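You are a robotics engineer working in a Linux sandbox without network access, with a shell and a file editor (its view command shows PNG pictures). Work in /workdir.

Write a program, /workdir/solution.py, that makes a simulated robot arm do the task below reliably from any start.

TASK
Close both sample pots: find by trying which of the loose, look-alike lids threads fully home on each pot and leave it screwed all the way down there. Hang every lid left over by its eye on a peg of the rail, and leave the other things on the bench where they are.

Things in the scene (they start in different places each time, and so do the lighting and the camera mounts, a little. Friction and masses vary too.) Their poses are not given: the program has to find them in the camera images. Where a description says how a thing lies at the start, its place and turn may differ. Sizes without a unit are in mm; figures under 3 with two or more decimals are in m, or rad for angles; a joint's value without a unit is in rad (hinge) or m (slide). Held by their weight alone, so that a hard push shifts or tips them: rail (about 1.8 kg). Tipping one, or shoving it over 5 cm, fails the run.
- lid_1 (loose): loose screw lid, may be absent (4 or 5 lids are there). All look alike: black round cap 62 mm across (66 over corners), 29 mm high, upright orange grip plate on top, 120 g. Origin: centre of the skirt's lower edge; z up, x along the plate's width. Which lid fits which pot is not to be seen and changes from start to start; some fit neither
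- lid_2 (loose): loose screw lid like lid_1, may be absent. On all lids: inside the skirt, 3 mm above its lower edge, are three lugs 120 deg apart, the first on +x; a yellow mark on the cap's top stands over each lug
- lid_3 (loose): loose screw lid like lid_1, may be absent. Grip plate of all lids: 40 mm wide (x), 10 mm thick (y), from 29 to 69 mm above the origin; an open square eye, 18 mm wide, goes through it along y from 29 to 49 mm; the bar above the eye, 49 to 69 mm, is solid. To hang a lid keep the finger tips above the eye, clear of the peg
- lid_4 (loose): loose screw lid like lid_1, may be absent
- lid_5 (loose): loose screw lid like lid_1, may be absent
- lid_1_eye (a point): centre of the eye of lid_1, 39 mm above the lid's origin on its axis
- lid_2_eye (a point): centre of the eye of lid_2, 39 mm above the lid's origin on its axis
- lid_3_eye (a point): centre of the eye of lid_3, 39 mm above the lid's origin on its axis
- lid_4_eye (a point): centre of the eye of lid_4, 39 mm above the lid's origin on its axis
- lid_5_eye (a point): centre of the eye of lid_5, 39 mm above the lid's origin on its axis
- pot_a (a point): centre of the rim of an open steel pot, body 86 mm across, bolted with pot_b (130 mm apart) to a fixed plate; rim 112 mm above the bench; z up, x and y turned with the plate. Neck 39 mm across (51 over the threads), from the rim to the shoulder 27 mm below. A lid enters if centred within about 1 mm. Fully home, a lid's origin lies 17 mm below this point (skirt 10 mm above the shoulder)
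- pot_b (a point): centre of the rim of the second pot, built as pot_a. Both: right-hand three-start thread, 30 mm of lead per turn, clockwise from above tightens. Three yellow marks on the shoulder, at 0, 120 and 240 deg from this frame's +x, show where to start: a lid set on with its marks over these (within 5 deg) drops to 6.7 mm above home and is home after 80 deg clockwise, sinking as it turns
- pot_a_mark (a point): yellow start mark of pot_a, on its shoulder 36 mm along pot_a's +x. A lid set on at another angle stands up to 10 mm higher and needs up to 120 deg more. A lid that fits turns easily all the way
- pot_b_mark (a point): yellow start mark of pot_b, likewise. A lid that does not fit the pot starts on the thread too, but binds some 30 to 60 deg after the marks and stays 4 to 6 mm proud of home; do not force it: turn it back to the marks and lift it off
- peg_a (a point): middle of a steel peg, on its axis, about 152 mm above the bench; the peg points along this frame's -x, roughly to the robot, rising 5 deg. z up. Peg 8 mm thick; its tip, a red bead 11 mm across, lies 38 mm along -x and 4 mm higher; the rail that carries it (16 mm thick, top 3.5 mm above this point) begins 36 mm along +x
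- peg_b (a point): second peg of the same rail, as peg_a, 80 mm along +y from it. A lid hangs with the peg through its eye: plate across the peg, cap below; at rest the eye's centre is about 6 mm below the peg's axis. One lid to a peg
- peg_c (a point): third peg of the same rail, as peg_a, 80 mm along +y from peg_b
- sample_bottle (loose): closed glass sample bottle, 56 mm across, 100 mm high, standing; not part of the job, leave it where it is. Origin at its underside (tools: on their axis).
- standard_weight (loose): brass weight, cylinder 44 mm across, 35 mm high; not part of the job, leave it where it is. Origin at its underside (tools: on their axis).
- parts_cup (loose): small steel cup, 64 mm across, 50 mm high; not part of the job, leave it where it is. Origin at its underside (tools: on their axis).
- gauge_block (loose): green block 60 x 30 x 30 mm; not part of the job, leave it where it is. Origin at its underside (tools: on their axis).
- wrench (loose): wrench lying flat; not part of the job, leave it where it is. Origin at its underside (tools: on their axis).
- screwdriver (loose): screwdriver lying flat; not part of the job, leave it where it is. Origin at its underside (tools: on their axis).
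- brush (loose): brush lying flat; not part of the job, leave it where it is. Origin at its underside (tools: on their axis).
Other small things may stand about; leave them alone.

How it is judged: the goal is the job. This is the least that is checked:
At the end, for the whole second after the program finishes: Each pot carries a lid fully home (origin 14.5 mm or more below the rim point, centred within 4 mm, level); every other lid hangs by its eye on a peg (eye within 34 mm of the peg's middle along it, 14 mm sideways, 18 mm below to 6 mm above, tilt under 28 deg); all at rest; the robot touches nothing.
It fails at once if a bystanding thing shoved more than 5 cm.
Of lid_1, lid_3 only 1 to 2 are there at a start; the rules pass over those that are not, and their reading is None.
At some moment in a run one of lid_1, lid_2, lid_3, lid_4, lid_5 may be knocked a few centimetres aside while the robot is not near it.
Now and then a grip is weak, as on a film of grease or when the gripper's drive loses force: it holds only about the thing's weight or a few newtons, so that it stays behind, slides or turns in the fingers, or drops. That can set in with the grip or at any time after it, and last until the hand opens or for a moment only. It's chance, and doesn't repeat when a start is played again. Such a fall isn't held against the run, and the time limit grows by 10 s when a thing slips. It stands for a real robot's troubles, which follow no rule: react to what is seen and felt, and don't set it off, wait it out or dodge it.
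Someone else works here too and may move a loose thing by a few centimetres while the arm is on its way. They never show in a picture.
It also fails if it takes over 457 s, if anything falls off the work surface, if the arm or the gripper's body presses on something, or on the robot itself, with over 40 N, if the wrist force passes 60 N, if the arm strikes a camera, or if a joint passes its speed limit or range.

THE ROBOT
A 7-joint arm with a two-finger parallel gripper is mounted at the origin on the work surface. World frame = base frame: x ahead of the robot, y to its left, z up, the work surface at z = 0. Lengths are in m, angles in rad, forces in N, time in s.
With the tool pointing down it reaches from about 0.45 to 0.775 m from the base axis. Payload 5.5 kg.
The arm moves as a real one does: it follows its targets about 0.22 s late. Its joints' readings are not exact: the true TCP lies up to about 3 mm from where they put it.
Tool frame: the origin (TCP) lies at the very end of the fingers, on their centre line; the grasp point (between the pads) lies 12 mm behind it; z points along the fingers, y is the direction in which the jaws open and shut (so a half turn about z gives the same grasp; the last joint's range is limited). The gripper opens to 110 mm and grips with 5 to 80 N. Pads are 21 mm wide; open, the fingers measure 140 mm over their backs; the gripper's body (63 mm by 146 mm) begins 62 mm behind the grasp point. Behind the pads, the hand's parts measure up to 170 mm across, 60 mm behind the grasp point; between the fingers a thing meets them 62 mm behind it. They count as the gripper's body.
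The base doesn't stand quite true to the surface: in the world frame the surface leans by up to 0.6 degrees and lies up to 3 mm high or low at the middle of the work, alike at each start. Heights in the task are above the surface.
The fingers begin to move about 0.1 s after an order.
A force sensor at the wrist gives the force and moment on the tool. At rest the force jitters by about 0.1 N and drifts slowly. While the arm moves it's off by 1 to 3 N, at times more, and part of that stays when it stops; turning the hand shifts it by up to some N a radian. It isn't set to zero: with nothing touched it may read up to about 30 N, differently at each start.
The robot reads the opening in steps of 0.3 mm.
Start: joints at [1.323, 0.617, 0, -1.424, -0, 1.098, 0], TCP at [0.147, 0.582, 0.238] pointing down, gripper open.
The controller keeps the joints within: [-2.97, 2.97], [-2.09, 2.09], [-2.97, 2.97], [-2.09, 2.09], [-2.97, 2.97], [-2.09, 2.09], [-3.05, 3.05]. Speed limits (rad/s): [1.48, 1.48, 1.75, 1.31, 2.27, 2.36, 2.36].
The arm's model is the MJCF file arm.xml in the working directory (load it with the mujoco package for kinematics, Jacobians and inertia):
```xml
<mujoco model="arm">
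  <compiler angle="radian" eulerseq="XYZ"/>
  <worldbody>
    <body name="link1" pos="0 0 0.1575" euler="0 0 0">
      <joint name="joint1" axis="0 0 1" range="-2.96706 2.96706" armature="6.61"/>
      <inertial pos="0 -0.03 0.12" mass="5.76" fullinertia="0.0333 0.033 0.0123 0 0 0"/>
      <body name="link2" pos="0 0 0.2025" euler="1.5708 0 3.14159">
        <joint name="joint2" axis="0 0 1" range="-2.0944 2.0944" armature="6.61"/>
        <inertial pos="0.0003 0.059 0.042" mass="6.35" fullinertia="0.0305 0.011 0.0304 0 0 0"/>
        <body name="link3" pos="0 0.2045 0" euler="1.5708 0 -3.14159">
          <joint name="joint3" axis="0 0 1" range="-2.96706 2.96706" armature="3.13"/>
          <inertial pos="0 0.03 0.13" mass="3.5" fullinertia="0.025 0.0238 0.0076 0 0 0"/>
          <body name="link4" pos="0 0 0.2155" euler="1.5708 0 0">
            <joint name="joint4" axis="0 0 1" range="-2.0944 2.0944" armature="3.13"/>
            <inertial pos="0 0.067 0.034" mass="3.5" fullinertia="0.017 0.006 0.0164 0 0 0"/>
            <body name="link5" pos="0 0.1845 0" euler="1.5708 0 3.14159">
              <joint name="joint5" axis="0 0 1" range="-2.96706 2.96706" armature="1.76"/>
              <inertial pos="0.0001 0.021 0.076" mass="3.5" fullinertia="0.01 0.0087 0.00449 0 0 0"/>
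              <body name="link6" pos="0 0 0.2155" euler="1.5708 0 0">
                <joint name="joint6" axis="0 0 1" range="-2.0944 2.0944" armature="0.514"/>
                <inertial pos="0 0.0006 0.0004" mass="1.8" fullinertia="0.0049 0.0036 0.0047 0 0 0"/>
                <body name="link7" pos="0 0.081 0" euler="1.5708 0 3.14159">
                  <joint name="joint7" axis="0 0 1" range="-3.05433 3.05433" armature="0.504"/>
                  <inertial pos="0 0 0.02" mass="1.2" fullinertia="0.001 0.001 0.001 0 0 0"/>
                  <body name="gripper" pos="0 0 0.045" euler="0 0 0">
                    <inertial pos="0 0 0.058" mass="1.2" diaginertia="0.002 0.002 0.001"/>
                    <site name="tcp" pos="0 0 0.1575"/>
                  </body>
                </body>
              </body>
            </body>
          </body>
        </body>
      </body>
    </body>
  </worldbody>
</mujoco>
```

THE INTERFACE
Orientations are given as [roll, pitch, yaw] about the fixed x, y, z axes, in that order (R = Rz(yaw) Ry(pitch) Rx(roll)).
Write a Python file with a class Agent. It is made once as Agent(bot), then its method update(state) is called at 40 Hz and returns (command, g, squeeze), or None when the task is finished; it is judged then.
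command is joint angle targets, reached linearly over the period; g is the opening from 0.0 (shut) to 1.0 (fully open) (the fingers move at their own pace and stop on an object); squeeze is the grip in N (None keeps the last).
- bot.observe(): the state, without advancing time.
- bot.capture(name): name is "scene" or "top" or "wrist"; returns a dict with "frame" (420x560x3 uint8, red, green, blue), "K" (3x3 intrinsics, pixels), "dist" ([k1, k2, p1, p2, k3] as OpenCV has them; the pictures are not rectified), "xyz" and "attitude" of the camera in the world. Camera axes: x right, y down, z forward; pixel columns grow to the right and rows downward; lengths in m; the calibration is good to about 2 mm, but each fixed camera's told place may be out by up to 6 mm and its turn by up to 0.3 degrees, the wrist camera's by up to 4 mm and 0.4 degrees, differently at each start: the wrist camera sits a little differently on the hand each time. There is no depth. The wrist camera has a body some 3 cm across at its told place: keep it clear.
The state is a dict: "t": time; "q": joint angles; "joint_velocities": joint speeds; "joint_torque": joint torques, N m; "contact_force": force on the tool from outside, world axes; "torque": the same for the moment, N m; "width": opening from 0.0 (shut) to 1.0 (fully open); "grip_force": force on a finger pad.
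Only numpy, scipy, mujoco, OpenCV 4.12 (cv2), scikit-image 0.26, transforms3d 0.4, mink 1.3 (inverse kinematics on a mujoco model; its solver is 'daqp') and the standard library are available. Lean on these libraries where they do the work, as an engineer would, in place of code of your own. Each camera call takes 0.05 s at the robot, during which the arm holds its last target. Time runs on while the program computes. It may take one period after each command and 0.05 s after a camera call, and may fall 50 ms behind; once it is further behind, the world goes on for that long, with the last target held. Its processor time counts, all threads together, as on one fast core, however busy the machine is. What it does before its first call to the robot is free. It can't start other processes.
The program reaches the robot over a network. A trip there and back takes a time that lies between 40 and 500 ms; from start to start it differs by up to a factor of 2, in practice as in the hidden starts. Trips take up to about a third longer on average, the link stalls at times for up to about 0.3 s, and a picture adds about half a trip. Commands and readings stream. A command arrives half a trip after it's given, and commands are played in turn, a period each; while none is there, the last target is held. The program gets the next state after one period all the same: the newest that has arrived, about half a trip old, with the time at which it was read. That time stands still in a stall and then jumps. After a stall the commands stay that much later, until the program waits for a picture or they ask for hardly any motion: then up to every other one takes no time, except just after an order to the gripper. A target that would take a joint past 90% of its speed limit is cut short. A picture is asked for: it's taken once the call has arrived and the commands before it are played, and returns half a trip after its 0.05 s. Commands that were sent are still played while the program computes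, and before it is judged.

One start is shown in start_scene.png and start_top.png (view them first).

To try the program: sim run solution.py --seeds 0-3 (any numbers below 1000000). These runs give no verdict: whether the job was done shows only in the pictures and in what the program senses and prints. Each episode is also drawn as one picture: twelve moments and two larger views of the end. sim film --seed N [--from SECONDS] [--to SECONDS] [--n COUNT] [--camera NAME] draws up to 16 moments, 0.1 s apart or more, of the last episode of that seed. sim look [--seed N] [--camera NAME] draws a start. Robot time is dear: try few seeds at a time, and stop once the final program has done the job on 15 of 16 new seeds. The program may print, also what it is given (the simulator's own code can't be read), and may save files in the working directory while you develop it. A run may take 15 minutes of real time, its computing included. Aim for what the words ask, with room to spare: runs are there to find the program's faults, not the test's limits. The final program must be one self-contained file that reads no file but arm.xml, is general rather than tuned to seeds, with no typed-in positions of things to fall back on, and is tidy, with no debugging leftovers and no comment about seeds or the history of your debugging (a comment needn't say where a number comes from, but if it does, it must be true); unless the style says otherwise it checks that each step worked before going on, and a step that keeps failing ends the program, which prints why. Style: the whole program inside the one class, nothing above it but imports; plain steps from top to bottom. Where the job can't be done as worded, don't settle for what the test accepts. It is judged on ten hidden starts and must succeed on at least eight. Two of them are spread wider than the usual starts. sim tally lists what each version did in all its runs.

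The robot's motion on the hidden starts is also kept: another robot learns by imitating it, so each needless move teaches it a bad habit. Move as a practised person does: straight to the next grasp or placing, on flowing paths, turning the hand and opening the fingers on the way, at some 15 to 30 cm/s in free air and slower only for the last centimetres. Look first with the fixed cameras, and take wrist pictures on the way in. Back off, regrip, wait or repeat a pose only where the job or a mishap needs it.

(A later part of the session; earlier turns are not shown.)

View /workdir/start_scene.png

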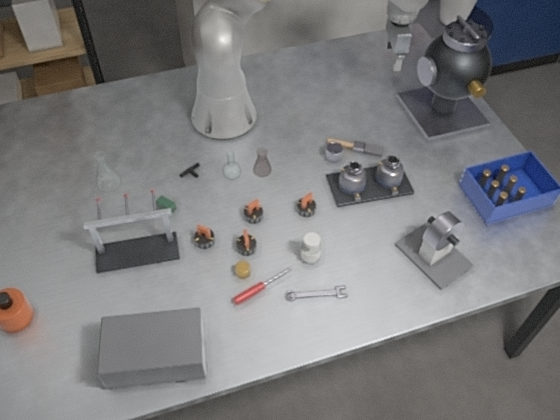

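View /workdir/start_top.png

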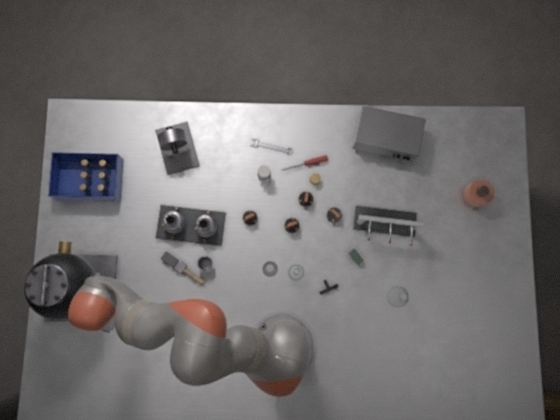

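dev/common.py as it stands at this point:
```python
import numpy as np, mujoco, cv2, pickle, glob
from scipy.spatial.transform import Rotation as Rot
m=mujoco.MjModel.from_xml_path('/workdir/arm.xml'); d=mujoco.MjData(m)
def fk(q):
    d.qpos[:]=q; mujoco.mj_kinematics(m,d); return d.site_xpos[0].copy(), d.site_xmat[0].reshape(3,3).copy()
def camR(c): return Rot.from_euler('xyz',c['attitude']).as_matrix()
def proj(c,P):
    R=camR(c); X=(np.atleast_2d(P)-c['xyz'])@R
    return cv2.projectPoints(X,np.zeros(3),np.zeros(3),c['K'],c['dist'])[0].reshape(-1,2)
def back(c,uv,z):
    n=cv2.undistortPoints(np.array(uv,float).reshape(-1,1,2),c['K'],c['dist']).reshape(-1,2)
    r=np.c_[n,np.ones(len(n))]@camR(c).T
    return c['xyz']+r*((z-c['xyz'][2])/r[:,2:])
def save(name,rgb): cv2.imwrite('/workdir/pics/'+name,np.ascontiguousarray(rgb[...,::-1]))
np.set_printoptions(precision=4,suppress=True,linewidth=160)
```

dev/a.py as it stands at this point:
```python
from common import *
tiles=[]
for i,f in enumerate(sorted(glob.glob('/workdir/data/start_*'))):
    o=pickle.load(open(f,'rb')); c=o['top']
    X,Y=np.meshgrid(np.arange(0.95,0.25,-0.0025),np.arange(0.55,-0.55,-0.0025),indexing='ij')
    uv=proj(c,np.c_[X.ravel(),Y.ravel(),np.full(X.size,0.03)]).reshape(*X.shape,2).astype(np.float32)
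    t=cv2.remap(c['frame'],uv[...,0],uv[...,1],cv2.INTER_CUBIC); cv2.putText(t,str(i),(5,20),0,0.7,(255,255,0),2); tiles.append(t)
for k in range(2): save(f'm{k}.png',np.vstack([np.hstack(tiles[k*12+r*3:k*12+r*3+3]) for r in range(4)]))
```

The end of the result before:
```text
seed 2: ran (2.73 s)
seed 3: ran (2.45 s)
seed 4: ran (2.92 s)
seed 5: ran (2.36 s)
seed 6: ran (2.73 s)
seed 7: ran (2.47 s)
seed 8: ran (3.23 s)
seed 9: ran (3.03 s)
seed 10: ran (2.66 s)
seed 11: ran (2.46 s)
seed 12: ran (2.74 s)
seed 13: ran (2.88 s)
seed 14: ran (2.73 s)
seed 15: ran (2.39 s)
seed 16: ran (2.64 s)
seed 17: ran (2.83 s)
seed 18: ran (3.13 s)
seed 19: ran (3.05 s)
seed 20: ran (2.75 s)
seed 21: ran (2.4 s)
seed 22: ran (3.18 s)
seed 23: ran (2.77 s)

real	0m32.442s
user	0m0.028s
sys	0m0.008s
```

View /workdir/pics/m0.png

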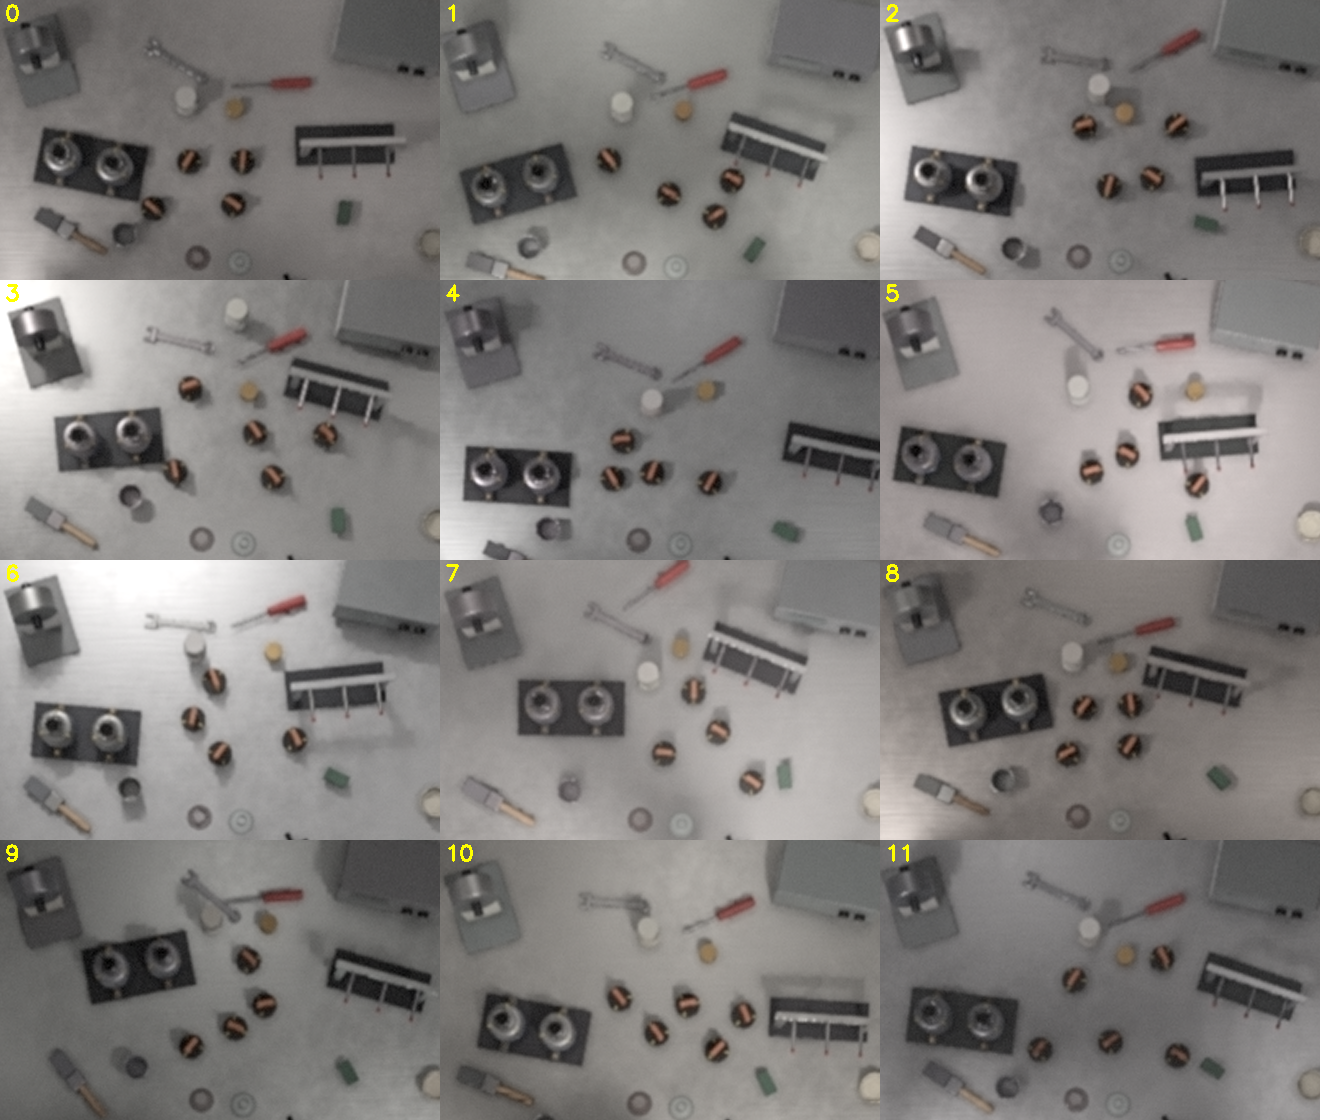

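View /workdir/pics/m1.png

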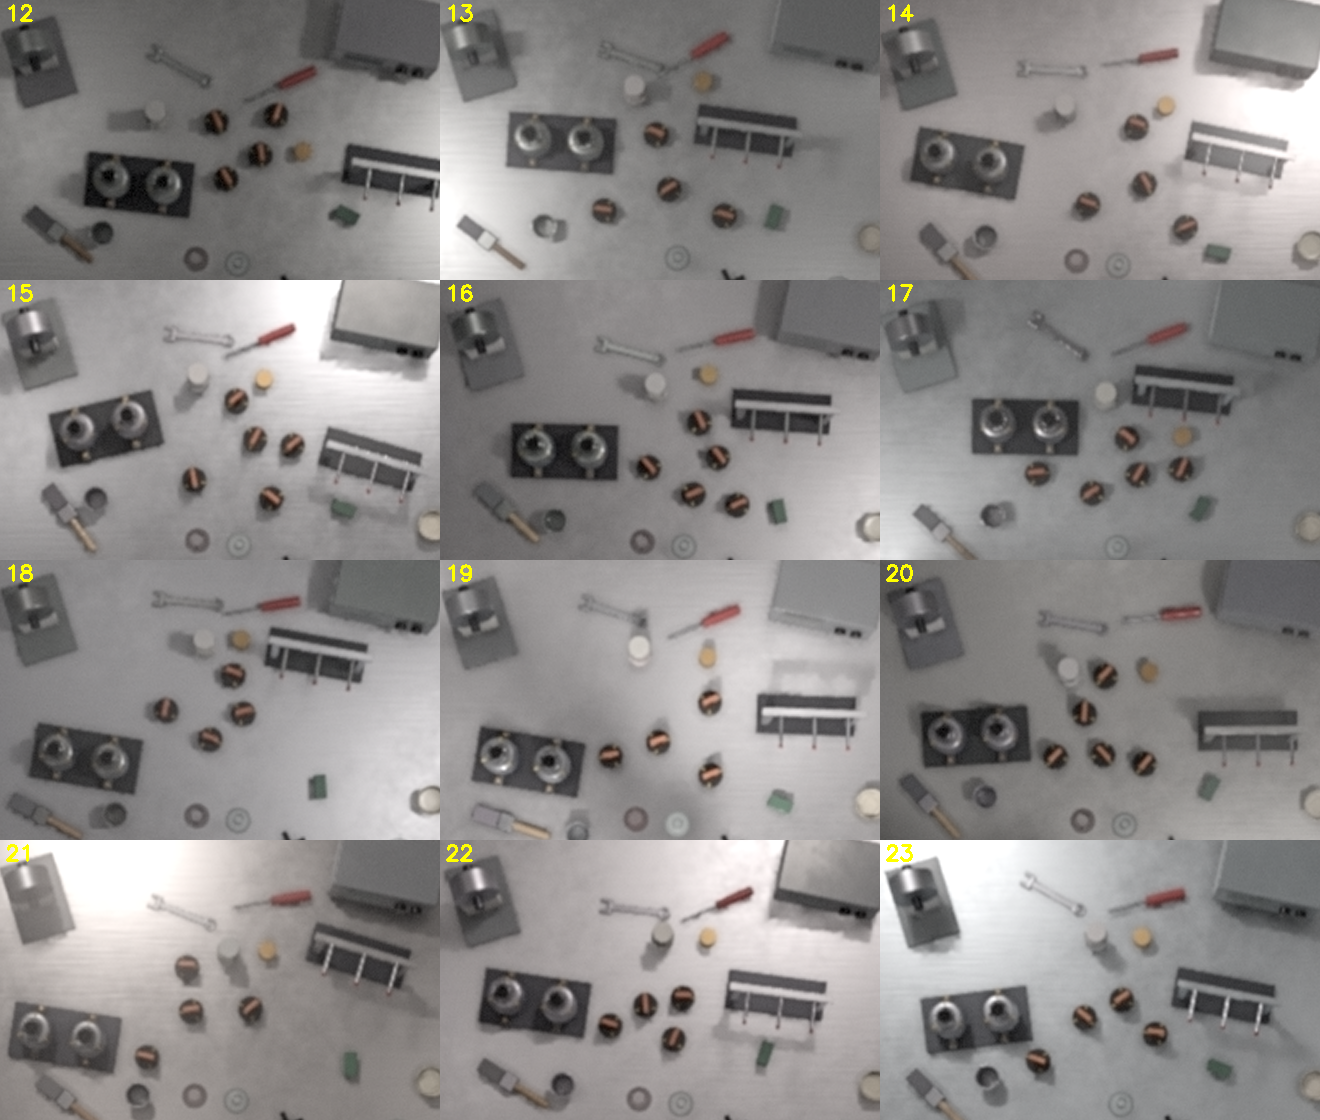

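```bash
cd /workdir; cat > dev/a.py <<'E'
from common import *
o=pickle.load(open(sorted(glob.glob('/workdir/data/start_*'))[0],'rb')); c=o['top']
def px(u,v): return [u/3.5+110-.36,(v-630)/3.5+130-.36]
for n,u,v,z in [('potL',243,907,.112),('potR',358,930,.112),('lid',524,928,.05),('lid',641,926,.05),('lid',446,1028,.05),('lid',621,1019,.05),('peg',810,958,.156),('peg',883,955,.156),('peg',957,952,.156),('pl',187,972,.01),('pl',212,858,.01),('pl',438,897,.01),('pl',415,1012,.01),('rb',753,851,.01),('rb',965,845,.01),('rb',968,928,.01),('rb',757,935,.01)]:
    print(n,back(c,px(u,v),z))
E
cd dev; python a.py; python -c "
import mink,inspect; print(inspect.signature(mink.solve_ik)); print(inspect.signature(mink.FrameTask.__init__)); print(inspect.signature(mink.PostureTask.__init__)); print(inspect.signature(mink.ConfigurationLimit.__init__))"
```

```text
potL [[0.5578 0.3886 0.112 ]]
potR [[0.5307 0.2603 0.112 ]]
lid [[0.5426 0.0775 0.05  ]]
lid [[ 0.544  -0.0567  0.05  ]]
lid [[0.428  0.1661 0.05  ]]
lid [[ 0.4367 -0.0327  0.05  ]]
peg [[ 0.4883 -0.2376  0.156 ]]
peg [[ 0.491 -0.317  0.156]]
peg [[ 0.4938 -0.3973  0.156 ]]
pl [[0.501  0.4692 0.01  ]]
pl [[0.6359 0.4444 0.01  ]]
pl [[0.5874 0.1796 0.01  ]]
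pl [[0.452  0.2051 0.01  ]]
rb [[ 0.6397 -0.1905  0.01  ]]
rb [[ 0.645 -0.439  0.01 ]]
rb [[ 0.546  -0.4382  0.01  ]]
rb [[ 0.5395 -0.1929  0.01  ]]
(configuration: mink.configuration.Configuration, tasks: Sequence[mink.tasks.task.BaseTask], dt: float, solver: str, damping: float = 1e-12, safety_break: bool = False, limits: Optional[Sequence[mink.limits.limit.Limit]] = None, constraints: Optional[Sequence[mink.tasks.task.Task]] = None, **kwargs) -> numpy.ndarray
(self, frame_name: 'str | int', frame_type: 'str', position_cost: 'npt.ArrayLike', orientation_cost: 'npt.ArrayLike', gain: 'float' = 1.0, lm_damping: 'float' = 0.0)
(self, model: 'mujoco.MjModel', cost: 'npt.ArrayLike', gain: 'float' = 1.0, lm_damping: 'float' = 0.0)
(self, model: mujoco._structs.MjModel, gain: float = 0.95, min_distance_from_limits: float = 0.0)
```

```bash
cd /workdir; cat > dev/probe1.py <<'E'
import numpy as np, pickle, time, mujoco, mink
from scipy.spatial.transform import Rotation as Rot
class Agent:
    def __init__(s,bot):
        s.m=mujoco.MjModel.from_xml_path('arm.xml'); s.c=mink.Configuration(s.m)
        s.task=mink.FrameTask('tcp','site',1,0.3); s.post=mink.PostureTask(s.m,[0,0,0.1,0,0,0,0]); s.post.set_target(np.zeros(7))
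        s.bot=bot; s.gen=s.run(); s.log=[]; s.pics=[]; s.g=1.; s.f=40; s.q=None
    def R(s,yaw): return Rot.from_euler('xyz',[np.pi,0,yaw]).as_matrix()
    def ik(s,p,yaw):
        s.c.update(s.q); s.task.set_target(mink.SE3.from_rotation_and_translation(mink.SO3.from_matrix(s.R(yaw)),np.array(p)))
        for _ in range(3): s.c.integrate_inplace(mink.solve_ik(s.c,[s.task,s.post],1,'daqp',1e-6),1)
        return s.c.q.copy()
    def update(s,st):
        s.st=st
        if s.q is None:
            s.q=st['q'].copy(); s.c.update(s.q); T=s.c.get_transform_frame_to_world('tcp','site'); s.p=T.translation().copy(); s.yaw=np.pi+s.q[0]-s.q[6]
        try: next(s.gen)
        except StopIteration:
            pickle.dump((s.log,s.pics),open('/workdir/data/probe1.pkl','wb')); return None
        s.log.append((st,s.q.copy(),s.p.copy(),s.yaw,s.g))
        return s.q,s.g,s.f
    def mv(s,p,yaw,v=0.2):
        p0,y0=s.p.copy(),s.yaw; p=np.array(p); T=max(np.linalg.norm(p-p0)/v*1.5,abs(yaw-y0)/1.2*1.5,.4); n=int(T*40)
        for i in range(1,n+1):
            u=i/n; u=u*u*(3-2*u); s.p=p0+(p-p0)*u; s.yaw=y0+(yaw-y0)*u; s.q=s.ik(s.p,s.yaw); yield
    def wait(s,t):
        for _ in range(int(t*40)): yield
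    def pic(s,n):
        c=s.bot.capture('wrist'); s.pics.append((n,c,s.bot.observe(),s.q.copy(),len(s.log)))
    def run(s):
        pi=np.pi
        s.pic('start')
        yield from s.mv([.50,.35,.22],pi+.4); s.pic('pots moving'); yield from s.wait(.6); s.pic('pots')
        yield from s.mv([.53,.26,.17],pi+.2); yield from s.wait(.6); s.pic('potR')
        yield from s.mv([.53,.26,.17],pi+1.7); yield from s.wait(.6); s.pic('potR2')
        s.g=.35
        yield from s.mv([.50,-.28,.24],pi+1.57); yield from s.wait(.6); s.pic('pegs')
        yield from s.mv([.544,-.0567,.16],pi); yield from s.wait(.6); s.pic('lid')
        yield from s.mv([.544,-.0567,.10],pi); yield from s.wait(.6); s.pic('lidlow')
        yield from s.mv([.544,-.0567,.052],pi,.08); yield from s.wait(.6); s.pic('lidat')
        s.g=0; yield from s.wait(1.2); s.pic('grip')
        yield from s.mv([.544,-.0567,.20],pi); yield from s.wait(.6); s.pic('held')
        yield from s.mv([.58,.26,.20],pi); yield from s.wait(.6); s.pic('heldpot')
        yield from s.mv([.53,.26,.18],pi); yield from s.wait(.6); s.pic('heldpot2')
E
sim run dev/probe1.py --seeds 0; cat > dev/a.py <<'E'
from common import *
log,pics=pickle.load(open('/workdir/data/probe1.pkl','rb'))
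ims=[]
for n,c,st,q,k in pics:
    p,R=fk(st['q']); p2,R2=fk(q); off=np.array([-.067,.0155,-.1379])
    print(n,st['t'],R.T@(c['xyz']-p),R2.T@(c['xyz']-p2),st['width'],st['contact_force'],st['torque'])
    ims.append(c['frame'])
save('a.png',np.vstack([np.hstack(ims[1+2*r:3+2*r]) for r in range(3)]));save('b.png',np.vstack([np.hstack(ims[7+2*r:9+2*r]) for r in range(3)]))
E
cd dev; python a.py
```

View /workdir/pics/a.png

View /workdir/pics/b.png

```text
seed 0: ran (31.17 s)
  peaks (forces smoothed over 0.04 s; joint_speed as a share of its limit): {'wrist_N': 2.35, 'joint_speed': 0.63}
seed 0 drawn, picture: /workdir/pics/film_25_0.png
1 run
start 0.2667 [-0.067   0.0155 -0.1379] [-0.067   0.0155 -0.1379] 0.9988235294117647 [ 2.4982  4.487  -7.5764] [ 0.1914 -0.0164  0.052 ]
pots moving 3.9083 [-0.0638  0.0209 -0.1381] [-0.063   0.0222 -0.1382] 0.9988235294117647 [ 3.1679  4.3084 -7.8533] [ 0.2106 -0.0978  0.0324]
pots 4.9167 [-0.067   0.0155 -0.1379] [-0.067   0.0155 -0.1379] 0.9988235294117647 [ 2.7654  4.7678 -7.6847] [ 0.2299 -0.0763  0.0356]
potR 6.7583 [-0.067   0.0155 -0.1379] [-0.067   0.0155 -0.1379] 0.9988235294117647 [ 2.8574  4.4827 -7.5247] [ 0.226  -0.0978  0.0184]
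potR2 9.65 [-0.067   0.0155 -0.1379] [-0.067   0.0154 -0.1379] 0.9988235294117647 [ 2.1349  4.528  -7.3875] [ 0.1651 -0.0014  0.0501]
pegs 14.7583 [-0.067   0.0155 -0.1379] [-0.067   0.0155 -0.1379] 0.35086877828054297 [ 2.1922  4.5911 -7.599 ] [0.1734 0.0049 0.0497]
lid 17.7083 [-0.067   0.0154 -0.1379] [-0.067   0.0154 -0.1379] 0.35086877828054297 [ 2.54    3.5066 -8.0179] [ 0.1952 -0.1015  0.0201]
lidlow 19.2 [-0.067   0.0155 -0.138 ] [-0.067   0.0155 -0.138 ] 0.35086877828054297 [ 3.1916  3.9146 -7.6413] [ 0.2104 -0.1225  0.0188]
lidat 21.1417 [-0.067   0.0155 -0.1379] [-0.067   0.0155 -0.1379] 0.35086877828054297 [ 2.9267  4.3403 -7.4449] [ 0.212  -0.119   0.0126]
grip 22.75 [-0.067   0.0155 -0.1379] [-0.067   0.0155 -0.1379] 0.08963800904977376 [ 3.1451  4.4972 -8.1392] [ 0.2188 -0.1222  0.0179]
held 24.9083 [-0.067   0.0155 -0.1378] [-0.067   0.0155 -0.1378] 0.08963800904977376 [ 2.4173  4.5649 -8.585 ] [ 0.2205 -0.1047  0.0103]
heldpot 28.3083 [-0.067   0.0153 -0.1379] [-0.067   0.0153 -0.1378] 0.08963800904977376 [ 2.7105  4.1914 -8.721 ] [ 0.2121 -0.1189  0.0172]
heldpot2 29.7583 [-0.068   0.0155 -0.1383] [-0.0681  0.0155 -0.1383] 0.08963800904977376 [ 2.9497  4.4846 -8.8585] [ 0.2189 -0.1207  0.0198]
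```

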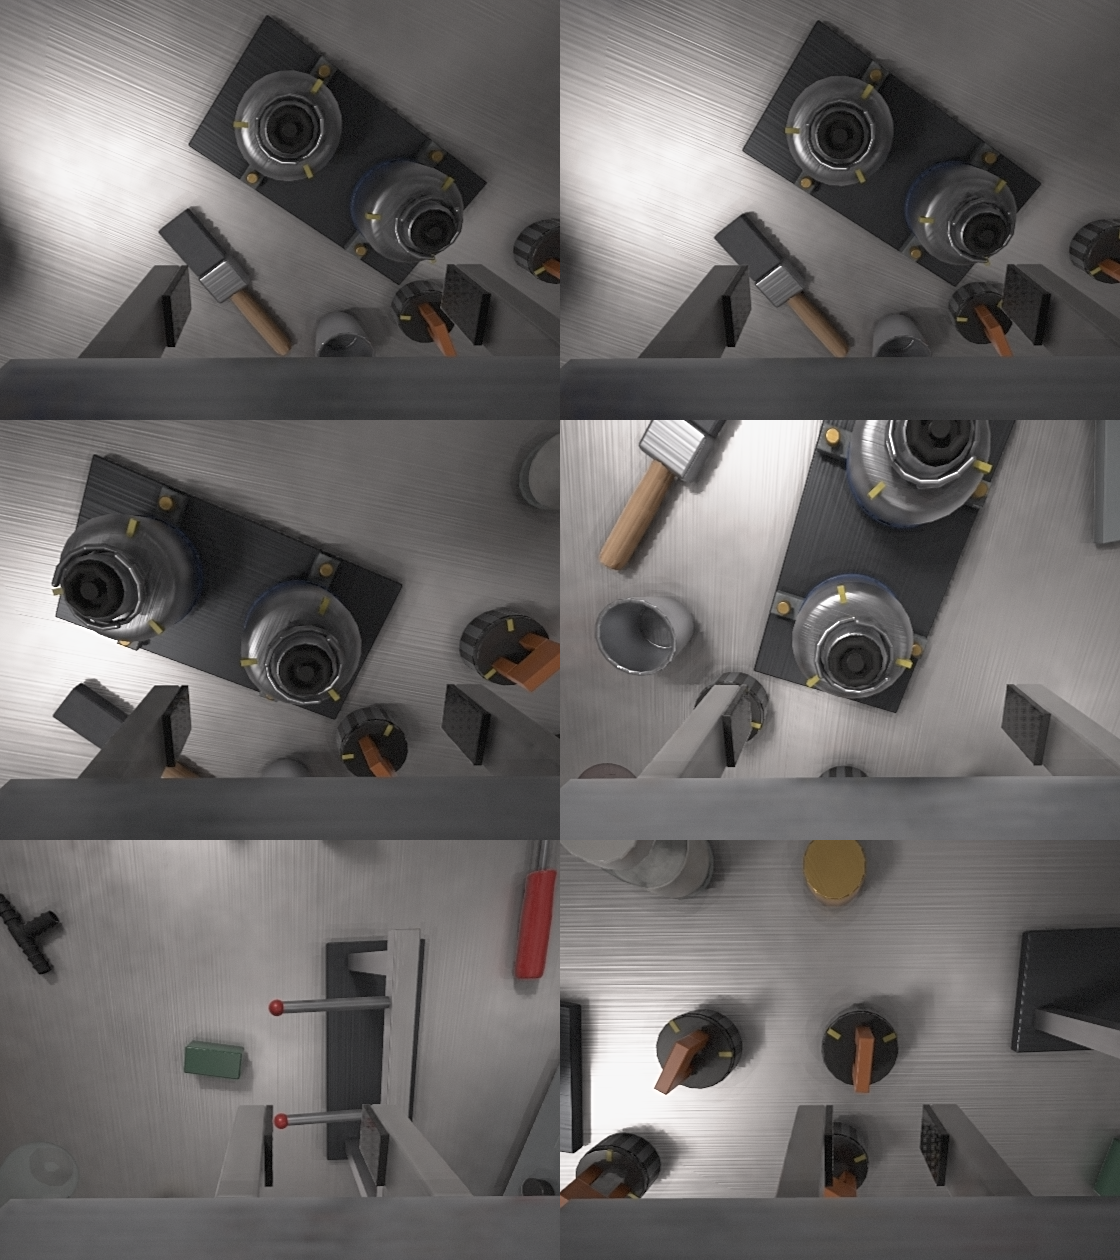

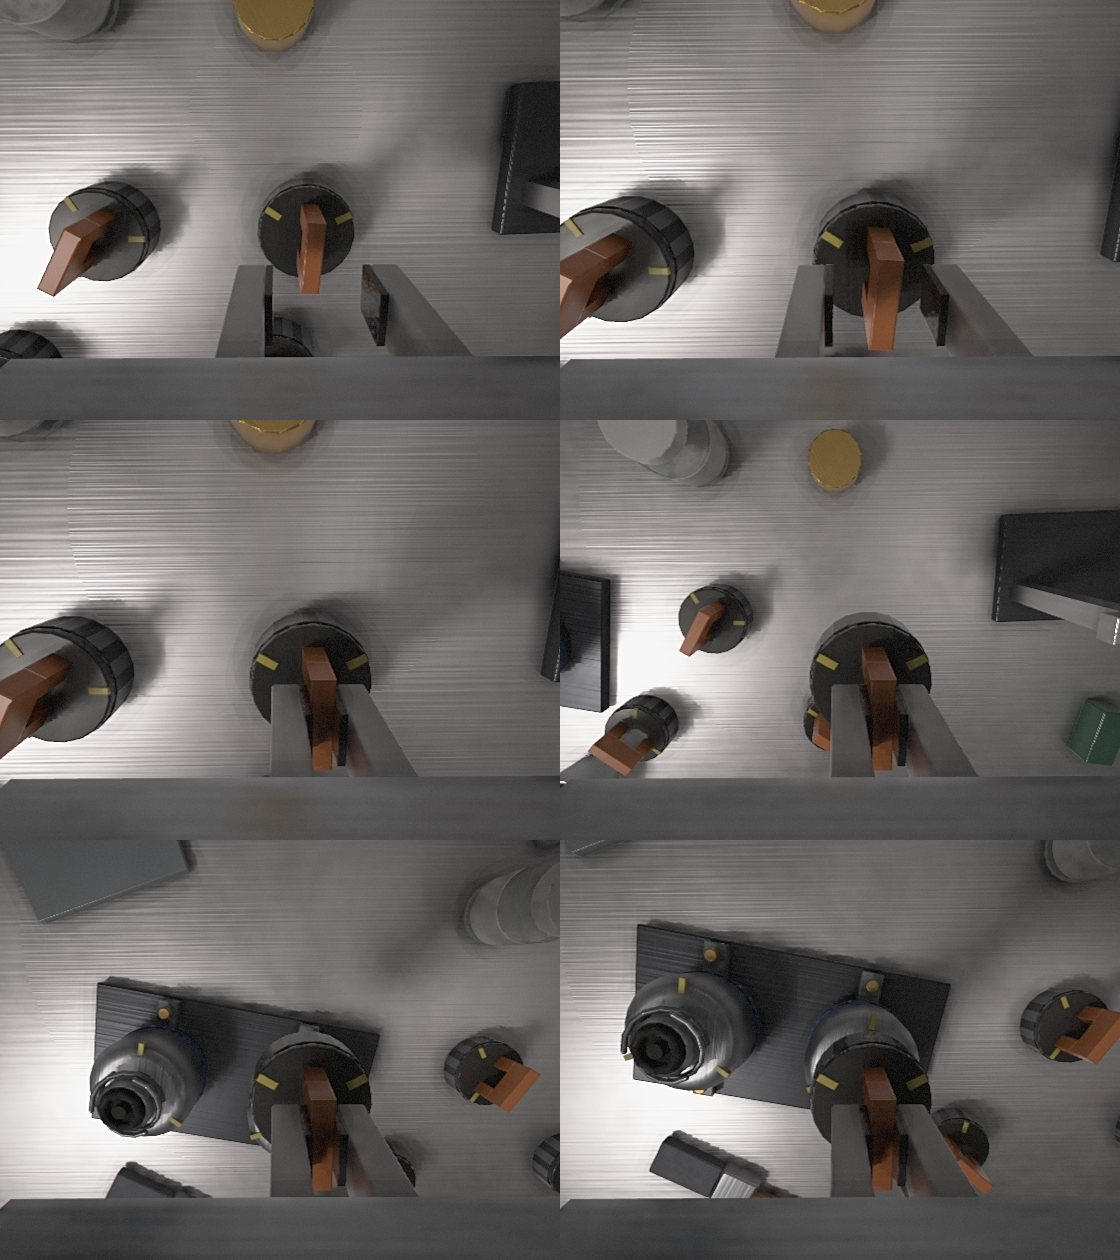

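```bash
cd /workdir; cat > dev/a.py <<'E'
from common import *
log,pics=pickle.load(open('/workdir/data/probe1.pkl','rb'))
F={n:c['frame'] for n,c,*_ in pics}
def z(n,u,v,r=80): return cv2.resize(np.clip(F[n][v-r:v+r,u-r:u+r]*1.5,0,255).astype('u1'),None,fx=4,fy=4,interpolation=cv2.INTER_CUBIC)
save('a.png',np.vstack([np.hstack([z('potR',120,160),z('potR',300,225)]),np.hstack([z('held',312,275),z('lidlow',95,240)])]))
t=np.array([l[0]['t'] for l in log]); P=np.array([fk(l[0]['q'])[0] for l in log]); C=np.array([l[2] for l in log])
for i in range(95,150,3): print(i,t[i],P[i]-C[i],log[i][0]['contact_force'],log[i][0]['torque'])
for i in range(len(log)):
    if 21<t[i]<22.3: print(t[i],log[i][4],log[i][0]['width']*110,log[i][0]['grip_force'])
for n,u,v in [('potR',132,106),('potR',325,185),('potR',250,243),('potR',166,82),('held',267,243),('held',357,242),('held',318,250),('held',322,320),('pegs',277,167),('heldpot2',312,185)]:
    px=F[n][v-1:v+2,u-1:u+2].reshape(-1,3).mean(0); print(n,px,cv2.cvtColor(px.astype('u1')[None,None],cv2.COLOR_RGB2HSV))
E
cd dev; python a.py
```

View /workdir/pics/a.png

```text
95 2.65 [-0.078   0.0517  0.0039] [ 2.8485  4.4255 -7.7149] [ 0.2228 -0.0567  0.0436]
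98 2.75 [-0.071   0.0472  0.0036] [ 3.2374  5.1398 -8.4423] [ 0.2104 -0.0649  0.0443]
101 2.8167 [-0.0689  0.0457  0.0034] [ 2.9313  4.7725 -7.5431] [ 0.2114 -0.066   0.0427]
104 2.9 [-0.0638  0.0424  0.0032] [ 3.2687  3.9142 -7.4334] [ 0.2171 -0.0799  0.0456]
107 2.975 [-0.0595  0.0395  0.003 ] [ 3.2239  4.4294 -7.8369] [ 0.2333 -0.0793  0.0381]
110 3.05 [-0.0549  0.0365  0.0027] [ 3.1455  3.6128 -7.2343] [ 0.2073 -0.0974  0.0401]
113 3.1083 [-0.052   0.0345  0.0026] [ 3.6729  5.0187 -7.956 ] [ 0.2191 -0.0905  0.0441]
116 3.2 [-0.0444  0.0295  0.0022] [ 2.6143  3.9338 -7.8773] [ 0.2143 -0.0816  0.0316]
119 3.275 [-0.0386  0.0257  0.0019] [ 3.1274  4.2395 -7.1533] [ 0.2166 -0.0786  0.0361]
122 3.35 [-0.0324  0.0215  0.0016] [ 2.7566  3.2919 -7.5588] [ 0.2039 -0.094   0.0321]
125 3.4083 [-0.0274  0.0182  0.0014] [ 2.337   4.0913 -7.5816] [ 0.2132 -0.0916  0.0286]
128 3.9583 [-0.0007  0.0005  0.    ] [ 2.6612  4.4497 -7.6518] [ 0.2145 -0.0884  0.0247]
131 4.0333 [-0.0003  0.0002  0.    ] [ 2.5026  4.7276 -7.4648] [ 0.2244 -0.0887  0.0263]
134 4.1083 [-0.0002  0.0001  0.    ] [ 2.687   4.6983 -7.6063] [ 0.2265 -0.0808  0.0327]
137 4.1833 [-0.0001  0.      0.    ] [ 2.6615  4.625  -7.6823] [ 0.2366 -0.0831  0.0277]
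140 4.25 [-0.  0. -0.] [ 2.7708  4.7135 -7.6156] [ 0.2314 -0.083   0.031 ]
143 4.3333 [-0.  0. -0.] [ 2.7162  4.6887 -7.7068] [ 0.2352 -0.0856  0.0269]
146 4.4083 [-0.  0.  0.] [ 2.7629  4.7488 -7.7305] [ 0.2319 -0.0868  0.0259]
149 4.4667 [-0.  0.  0.] [ 2.6764  4.6908 -7.8561] [ 0.236  -0.0852  0.0358]
21.15 0 38.59556561085973 0.0
21.175 0 38.59556561085973 0.0
21.2167 0 38.59556561085973 0.0
21.2417 0 38.59556561085973 0.0
21.2667 0 38.59556561085973 0.0
21.2833 0 38.59556561085973 0.0
21.3083 0 38.59556561085973 0.0
21.3333 0 38.59556561085973 0.0
21.35 0 38.59556561085973 0.0
21.375 0 38.59556561085973 0.0
21.4167 0 38.59556561085973 0.0
21.4417 0 38.59556561085973 0.0
21.4667 0 38.59556561085973 0.0
21.4917 0 36.90524886877829 0.0
21.5167 0 31.834298642533938 0.0
21.5417 0 24.22787330316742 0.0
21.5667 0 15.77628959276018 0.0
21.575 0 13.24081447963801 1.0372312748950208
21.6 0 9.860180995475114 39.925119280815125
21.6417 0 9.860180995475114 39.9119371175766
21.6667 0 9.860180995475114 39.91187632083893
21.675 0 9.860180995475114 39.911829829216
21.7 0 9.860180995475114 39.91174042224884
21.725 0 9.860180995475114 39.911595582962036
21.75 0 9.860180995475114 39.91175293922424
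21.7833 0 9.860180995475114 39.911819100379944
21.8083 0 9.860180995475114 39.91174936294556
21.8417 0 9.860180995475114 39.9117636680603
21.8667 0 9.860180995475114 39.91158306598663
21.8917 0 9.860180995475114 39.91166353225708
21.9083 0 9.860180995475114 39.91181552410126
21.9333 0 9.860180995475114 39.91172790527344
21.9583 0 9.860180995475114 39.91190493106842
21.9833 0 9.860180995475114 39.91173326969147
22.0083 0 9.860180995475114 39.91170108318329
22.025 0 9.860180995475114 39.911693930625916
22.0667 0 9.860180995475114 39.911699295043945
22.0917 0 9.860180995475114 39.91177797317505
22.1167 0 9.860180995475114 39.911699295043945
22.1417 0 9.860180995475114 39.91177439689636
22.15 0 9.860180995475114 39.91190850734711
22.15 0 9.860180995475114 39.91190850734711
22.15 0 9.860180995475114 39.91190850734711
22.15 0 9.860180995475114 39.91190850734711
22.15 0 9.860180995475114 39.91190850734711
22.15 0 9.860180995475114 39.91190850734711
22.15 0 9.860180995475114 39.91190850734711
22.15 0 9.860180995475114 39.91190850734711
potR [132.1111 122.2222  76.5556] [[[ 25 108 132]]]
potR [87.1111 80.3333 47.5556] [[[ 25 117  87]]]
potR [120.5556 112.      74.    ] [[[ 25  98 120]]]
potR [99.4444 80.3333 48.1111] [[[ 19 131  99]]]
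held [130.1111 118.2222  64.3333] [[[ 25 129 130]]]
held [68.7778 62.7778 34.4444] [[[ 25 128  68]]]
held [84.6667 59.6667 49.6667] [[[  9 106  84]]]
held [46.8889 26.6667 15.7778] [[[ 11 172  46]]]
pegs [128.5556  57.2222  56.1111] [[[  0 143 128]]]
heldpot2 [73.1111 67.2222 38.6667] [[[ 25 122  73]]]
```

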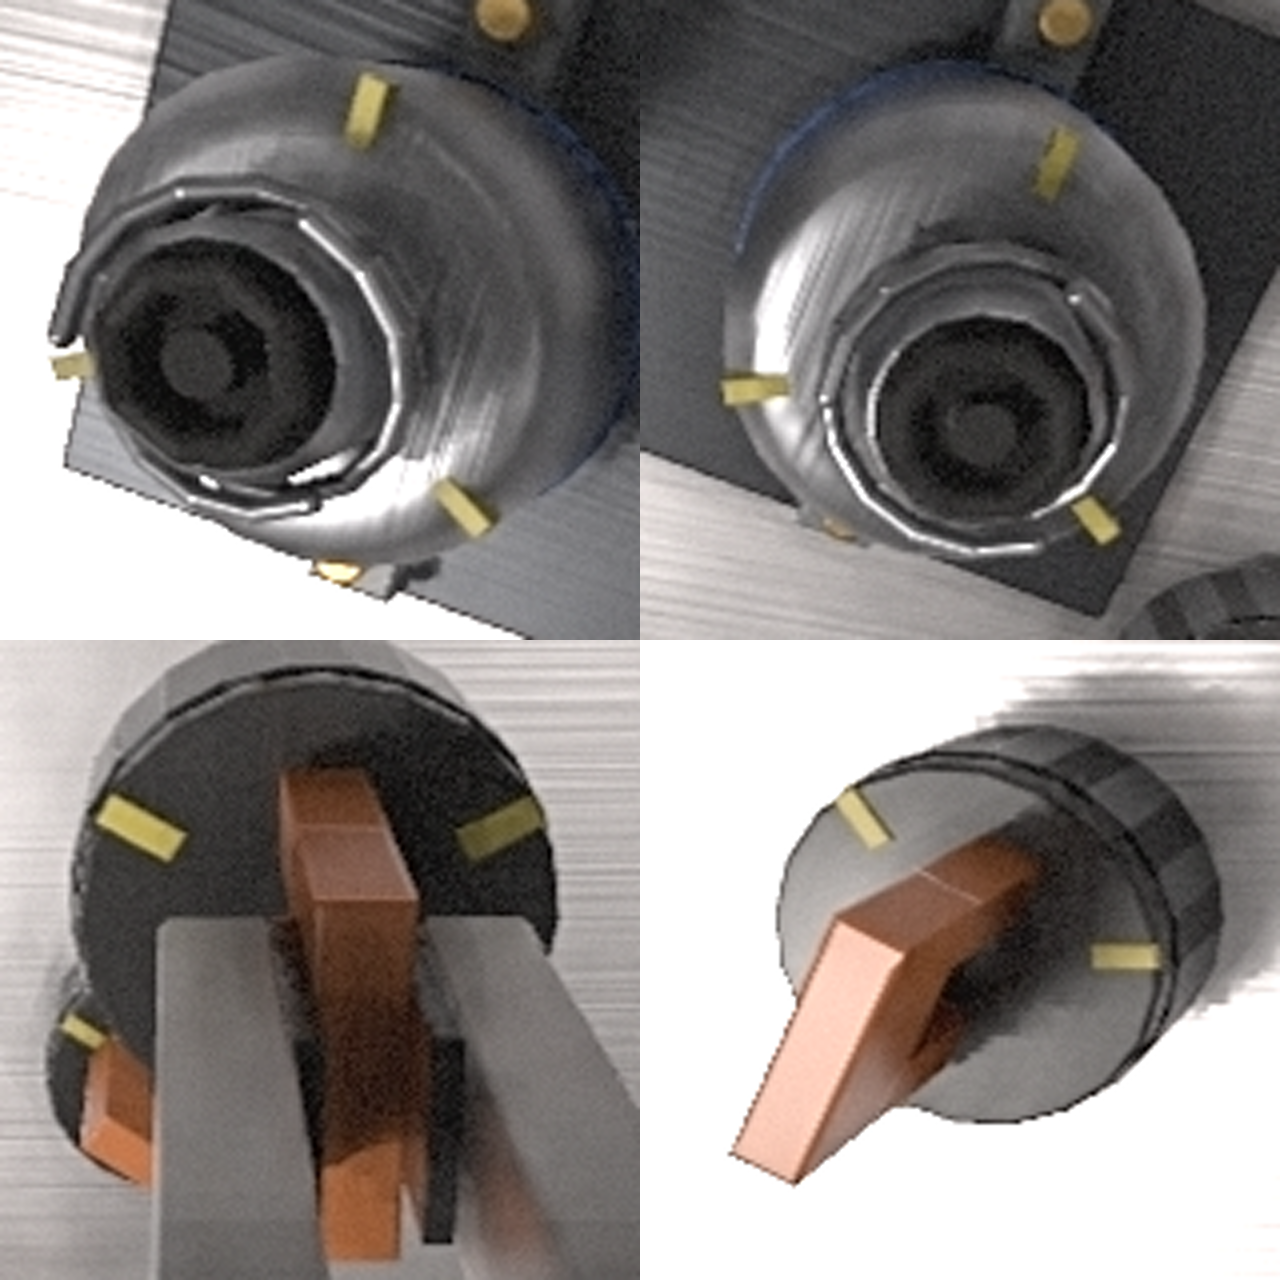

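```bash
cd /workdir; cat > dev/a.py <<'E'
from common import *
from scipy.optimize import least_squares
from scipy import ndimage as ndi
log,pics=pickle.load(open('/workdir/data/probe1.pkl','rb'))
def marks(fr):
    f=fr.astype(np.float32); med=np.median(f[:350:4,::4].reshape(-1,3)/ (f[:350:4,::4].reshape(-1,3).mean(1,keepdims=True)+1),0); f=f/med*med.mean()
    f=cv2.GaussianBlur(f,(0,0),0.7); r,g,b=f.transpose(2,0,1)
    y=(g-b)-1.5*np.maximum(r-g,0)*1
    mask=(y>6)&(y>0.08*g)
    lab,n=ndi.label(mask); out=[]
    for i,sl in enumerate(ndi.find_objects(lab)):
        mk=lab==i+1
        if mk.sum()<12: continue
        mk=ndi.binary_dilation(mk,iterations=2)
        yy=g-b; top=np.percentile(yy[lab==i+1],60)
        w=np.clip((yy/top-.25)/.5,0,1)*mk
        v,u=ndi.center_of_mass(w); out.append((u,v,w.sum(),y[lab==i+1].max()))
    return np.array(out)
obs=[]
def model(x,rad=.036,sep=.13):
    P=[]
    for s in(-1,1):
        for a in np.radians([0,120,240]): P.append([rad*np.cos(a),s*sep/2+rad*np.sin(a),0])
    return Rot.from_euler('xyz',[x[4],x[5],x[3]]).apply(P)+x[:3]
x0=np.array([.544,.3245,.086,-.2,0,0])
for n,c,*_ in pics:
    if 'pot' not in n: continue
    M=marks(c['frame']); uv=proj(c,model(x0)); 
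    for j,p in enumerate(uv):
        dd=np.linalg.norm(M[:,:2]-p,axis=1); k=dd.argmin()
        if dd[k]<18:
            dist=np.linalg.norm(model(x0)[j]-c['xyz']); z=((model(x0)[j]-c['xyz'])@camR(c))[2]; ar=M[k,2]*(z/346)**2*1e6
            obs.append((n,c,j,M[k,:2],ar))
def res(x,O):
    P=model(x,.036+x[12]); r=[]
    for n,c,j,uv,ar in O:
        R=camR(c); c2=dict(c); c2['xyz']=c['xyz']+R@x[6:9]; c2['attitude']=Rot.from_matrix(R@Rot.from_rotvec(x[9:12]).as_matrix()).as_euler('xyz'); c2['K']=c['K']*[[1+x[13],1,1],[1,1+x[13],1],[1,1,1]]
        r+=list((proj(c2,P[j])[0]-uv)/.2)
    return np.r_[r,x[4:6]/.007,x[6:9]/.0025,x[9:12]/.004,x[12]/.001,x[13]/.005]
s=least_squares(res,np.r_[x0,np.zeros(8)],args=(obs,),loss='cauchy',x_scale=.001)
print(s.x); print(np.sqrt(np.diag(np.linalg.inv(s.jac.T@s.jac))))
for o,r in zip(obs,s.fun[:2*len(obs)].reshape(-1,2)): print(o[0],o[2],o[3],round(o[4],1),r*.2)
E
cd dev; python a.py
```

```text
[ 0.5368  0.3227  0.0833 -0.1969 -0.0039  0.007  -0.001  -0.0033 -0.0003  0.0017 -0.0018  0.0103  0.001   0.0015]
[0.0001 0.0001 0.0029 0.0019 0.0033 0.0063 0.0005 0.0011 0.0026 0.0028 0.0019 0.0012 0.0001 0.0045]
pots moving 0 [447.328  182.6158] 76.0 [0.0432 0.4229]
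pots moving 1 [372.4174 216.253 ] 72.7 [0.3079 0.0645]
pots moving 2 [432.5748 260.6307] 28.4 [-0.7079 -3.076 ]
pots moving 3 [316.793   85.3939] 69.0 [-0.3504 -0.0123]
pots moving 4 [240.0551 124.2333] 60.8 [-0.2372 -0.5744]
pots moving 5 [307.771  170.9738] 66.3 [-0.0479  0.0241]
pots 0 [439.725  185.3776] 73.2 [0.0106 0.2324]
pots 1 [365.7858 219.7604] 71.0 [-0.0031  0.0476]
pots 2 [426.8685 261.8154] 39.4 [-1.0736 -1.8245]
pots 3 [315.9204  73.0731] 32.0 [-9.0737 17.468 ]
pots 4 [231.4347 130.253 ] 57.5 [-0.1713 -0.5057]
pots 5 [299.9367 175.7096] 67.2 [-0.0041  0.0099]
potR 0 [323.8155 185.0124] 58.4 [0.0505 0.0116]
potR 1 [247.8777 241.7419] 58.9 [-0.0473  0.0461]
potR 2 [333.5786 274.5587] 50.7 [-0.4806 -0.1877]
potR2 0 [344.3755 242.6054] 69.3 [-0.3618  0.1113]
potR2 1 [281.7563 173.8519] 59.4 [ 0.1021 -0.3459]
potR2 2 [252.2845 260.8669] 60.5 [0.5452 0.081 ]
potR2 3 [422.7612  46.1836] 64.9 [-0.0237 -0.2283]
potR2 5 [316.2671  69.6814] 59.3 [0.0288 0.0932]
heldpot 1 [255.3998 295.5049] 62.7 [ 0.7968 -0.0455]
heldpot 3 [140.9023 208.4234] 68.9 [ 0.418  -0.0463]
heldpot 5 [175.2691 281.5169] 64.7 [0.0716 0.0755]
heldpot2 0 [312.8174 181.3569] 60.7 [ 0.4543 -0.7506]
heldpot2 1 [248.2583 248.4355] 23.6 [ 5.0212 -0.8854]
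```

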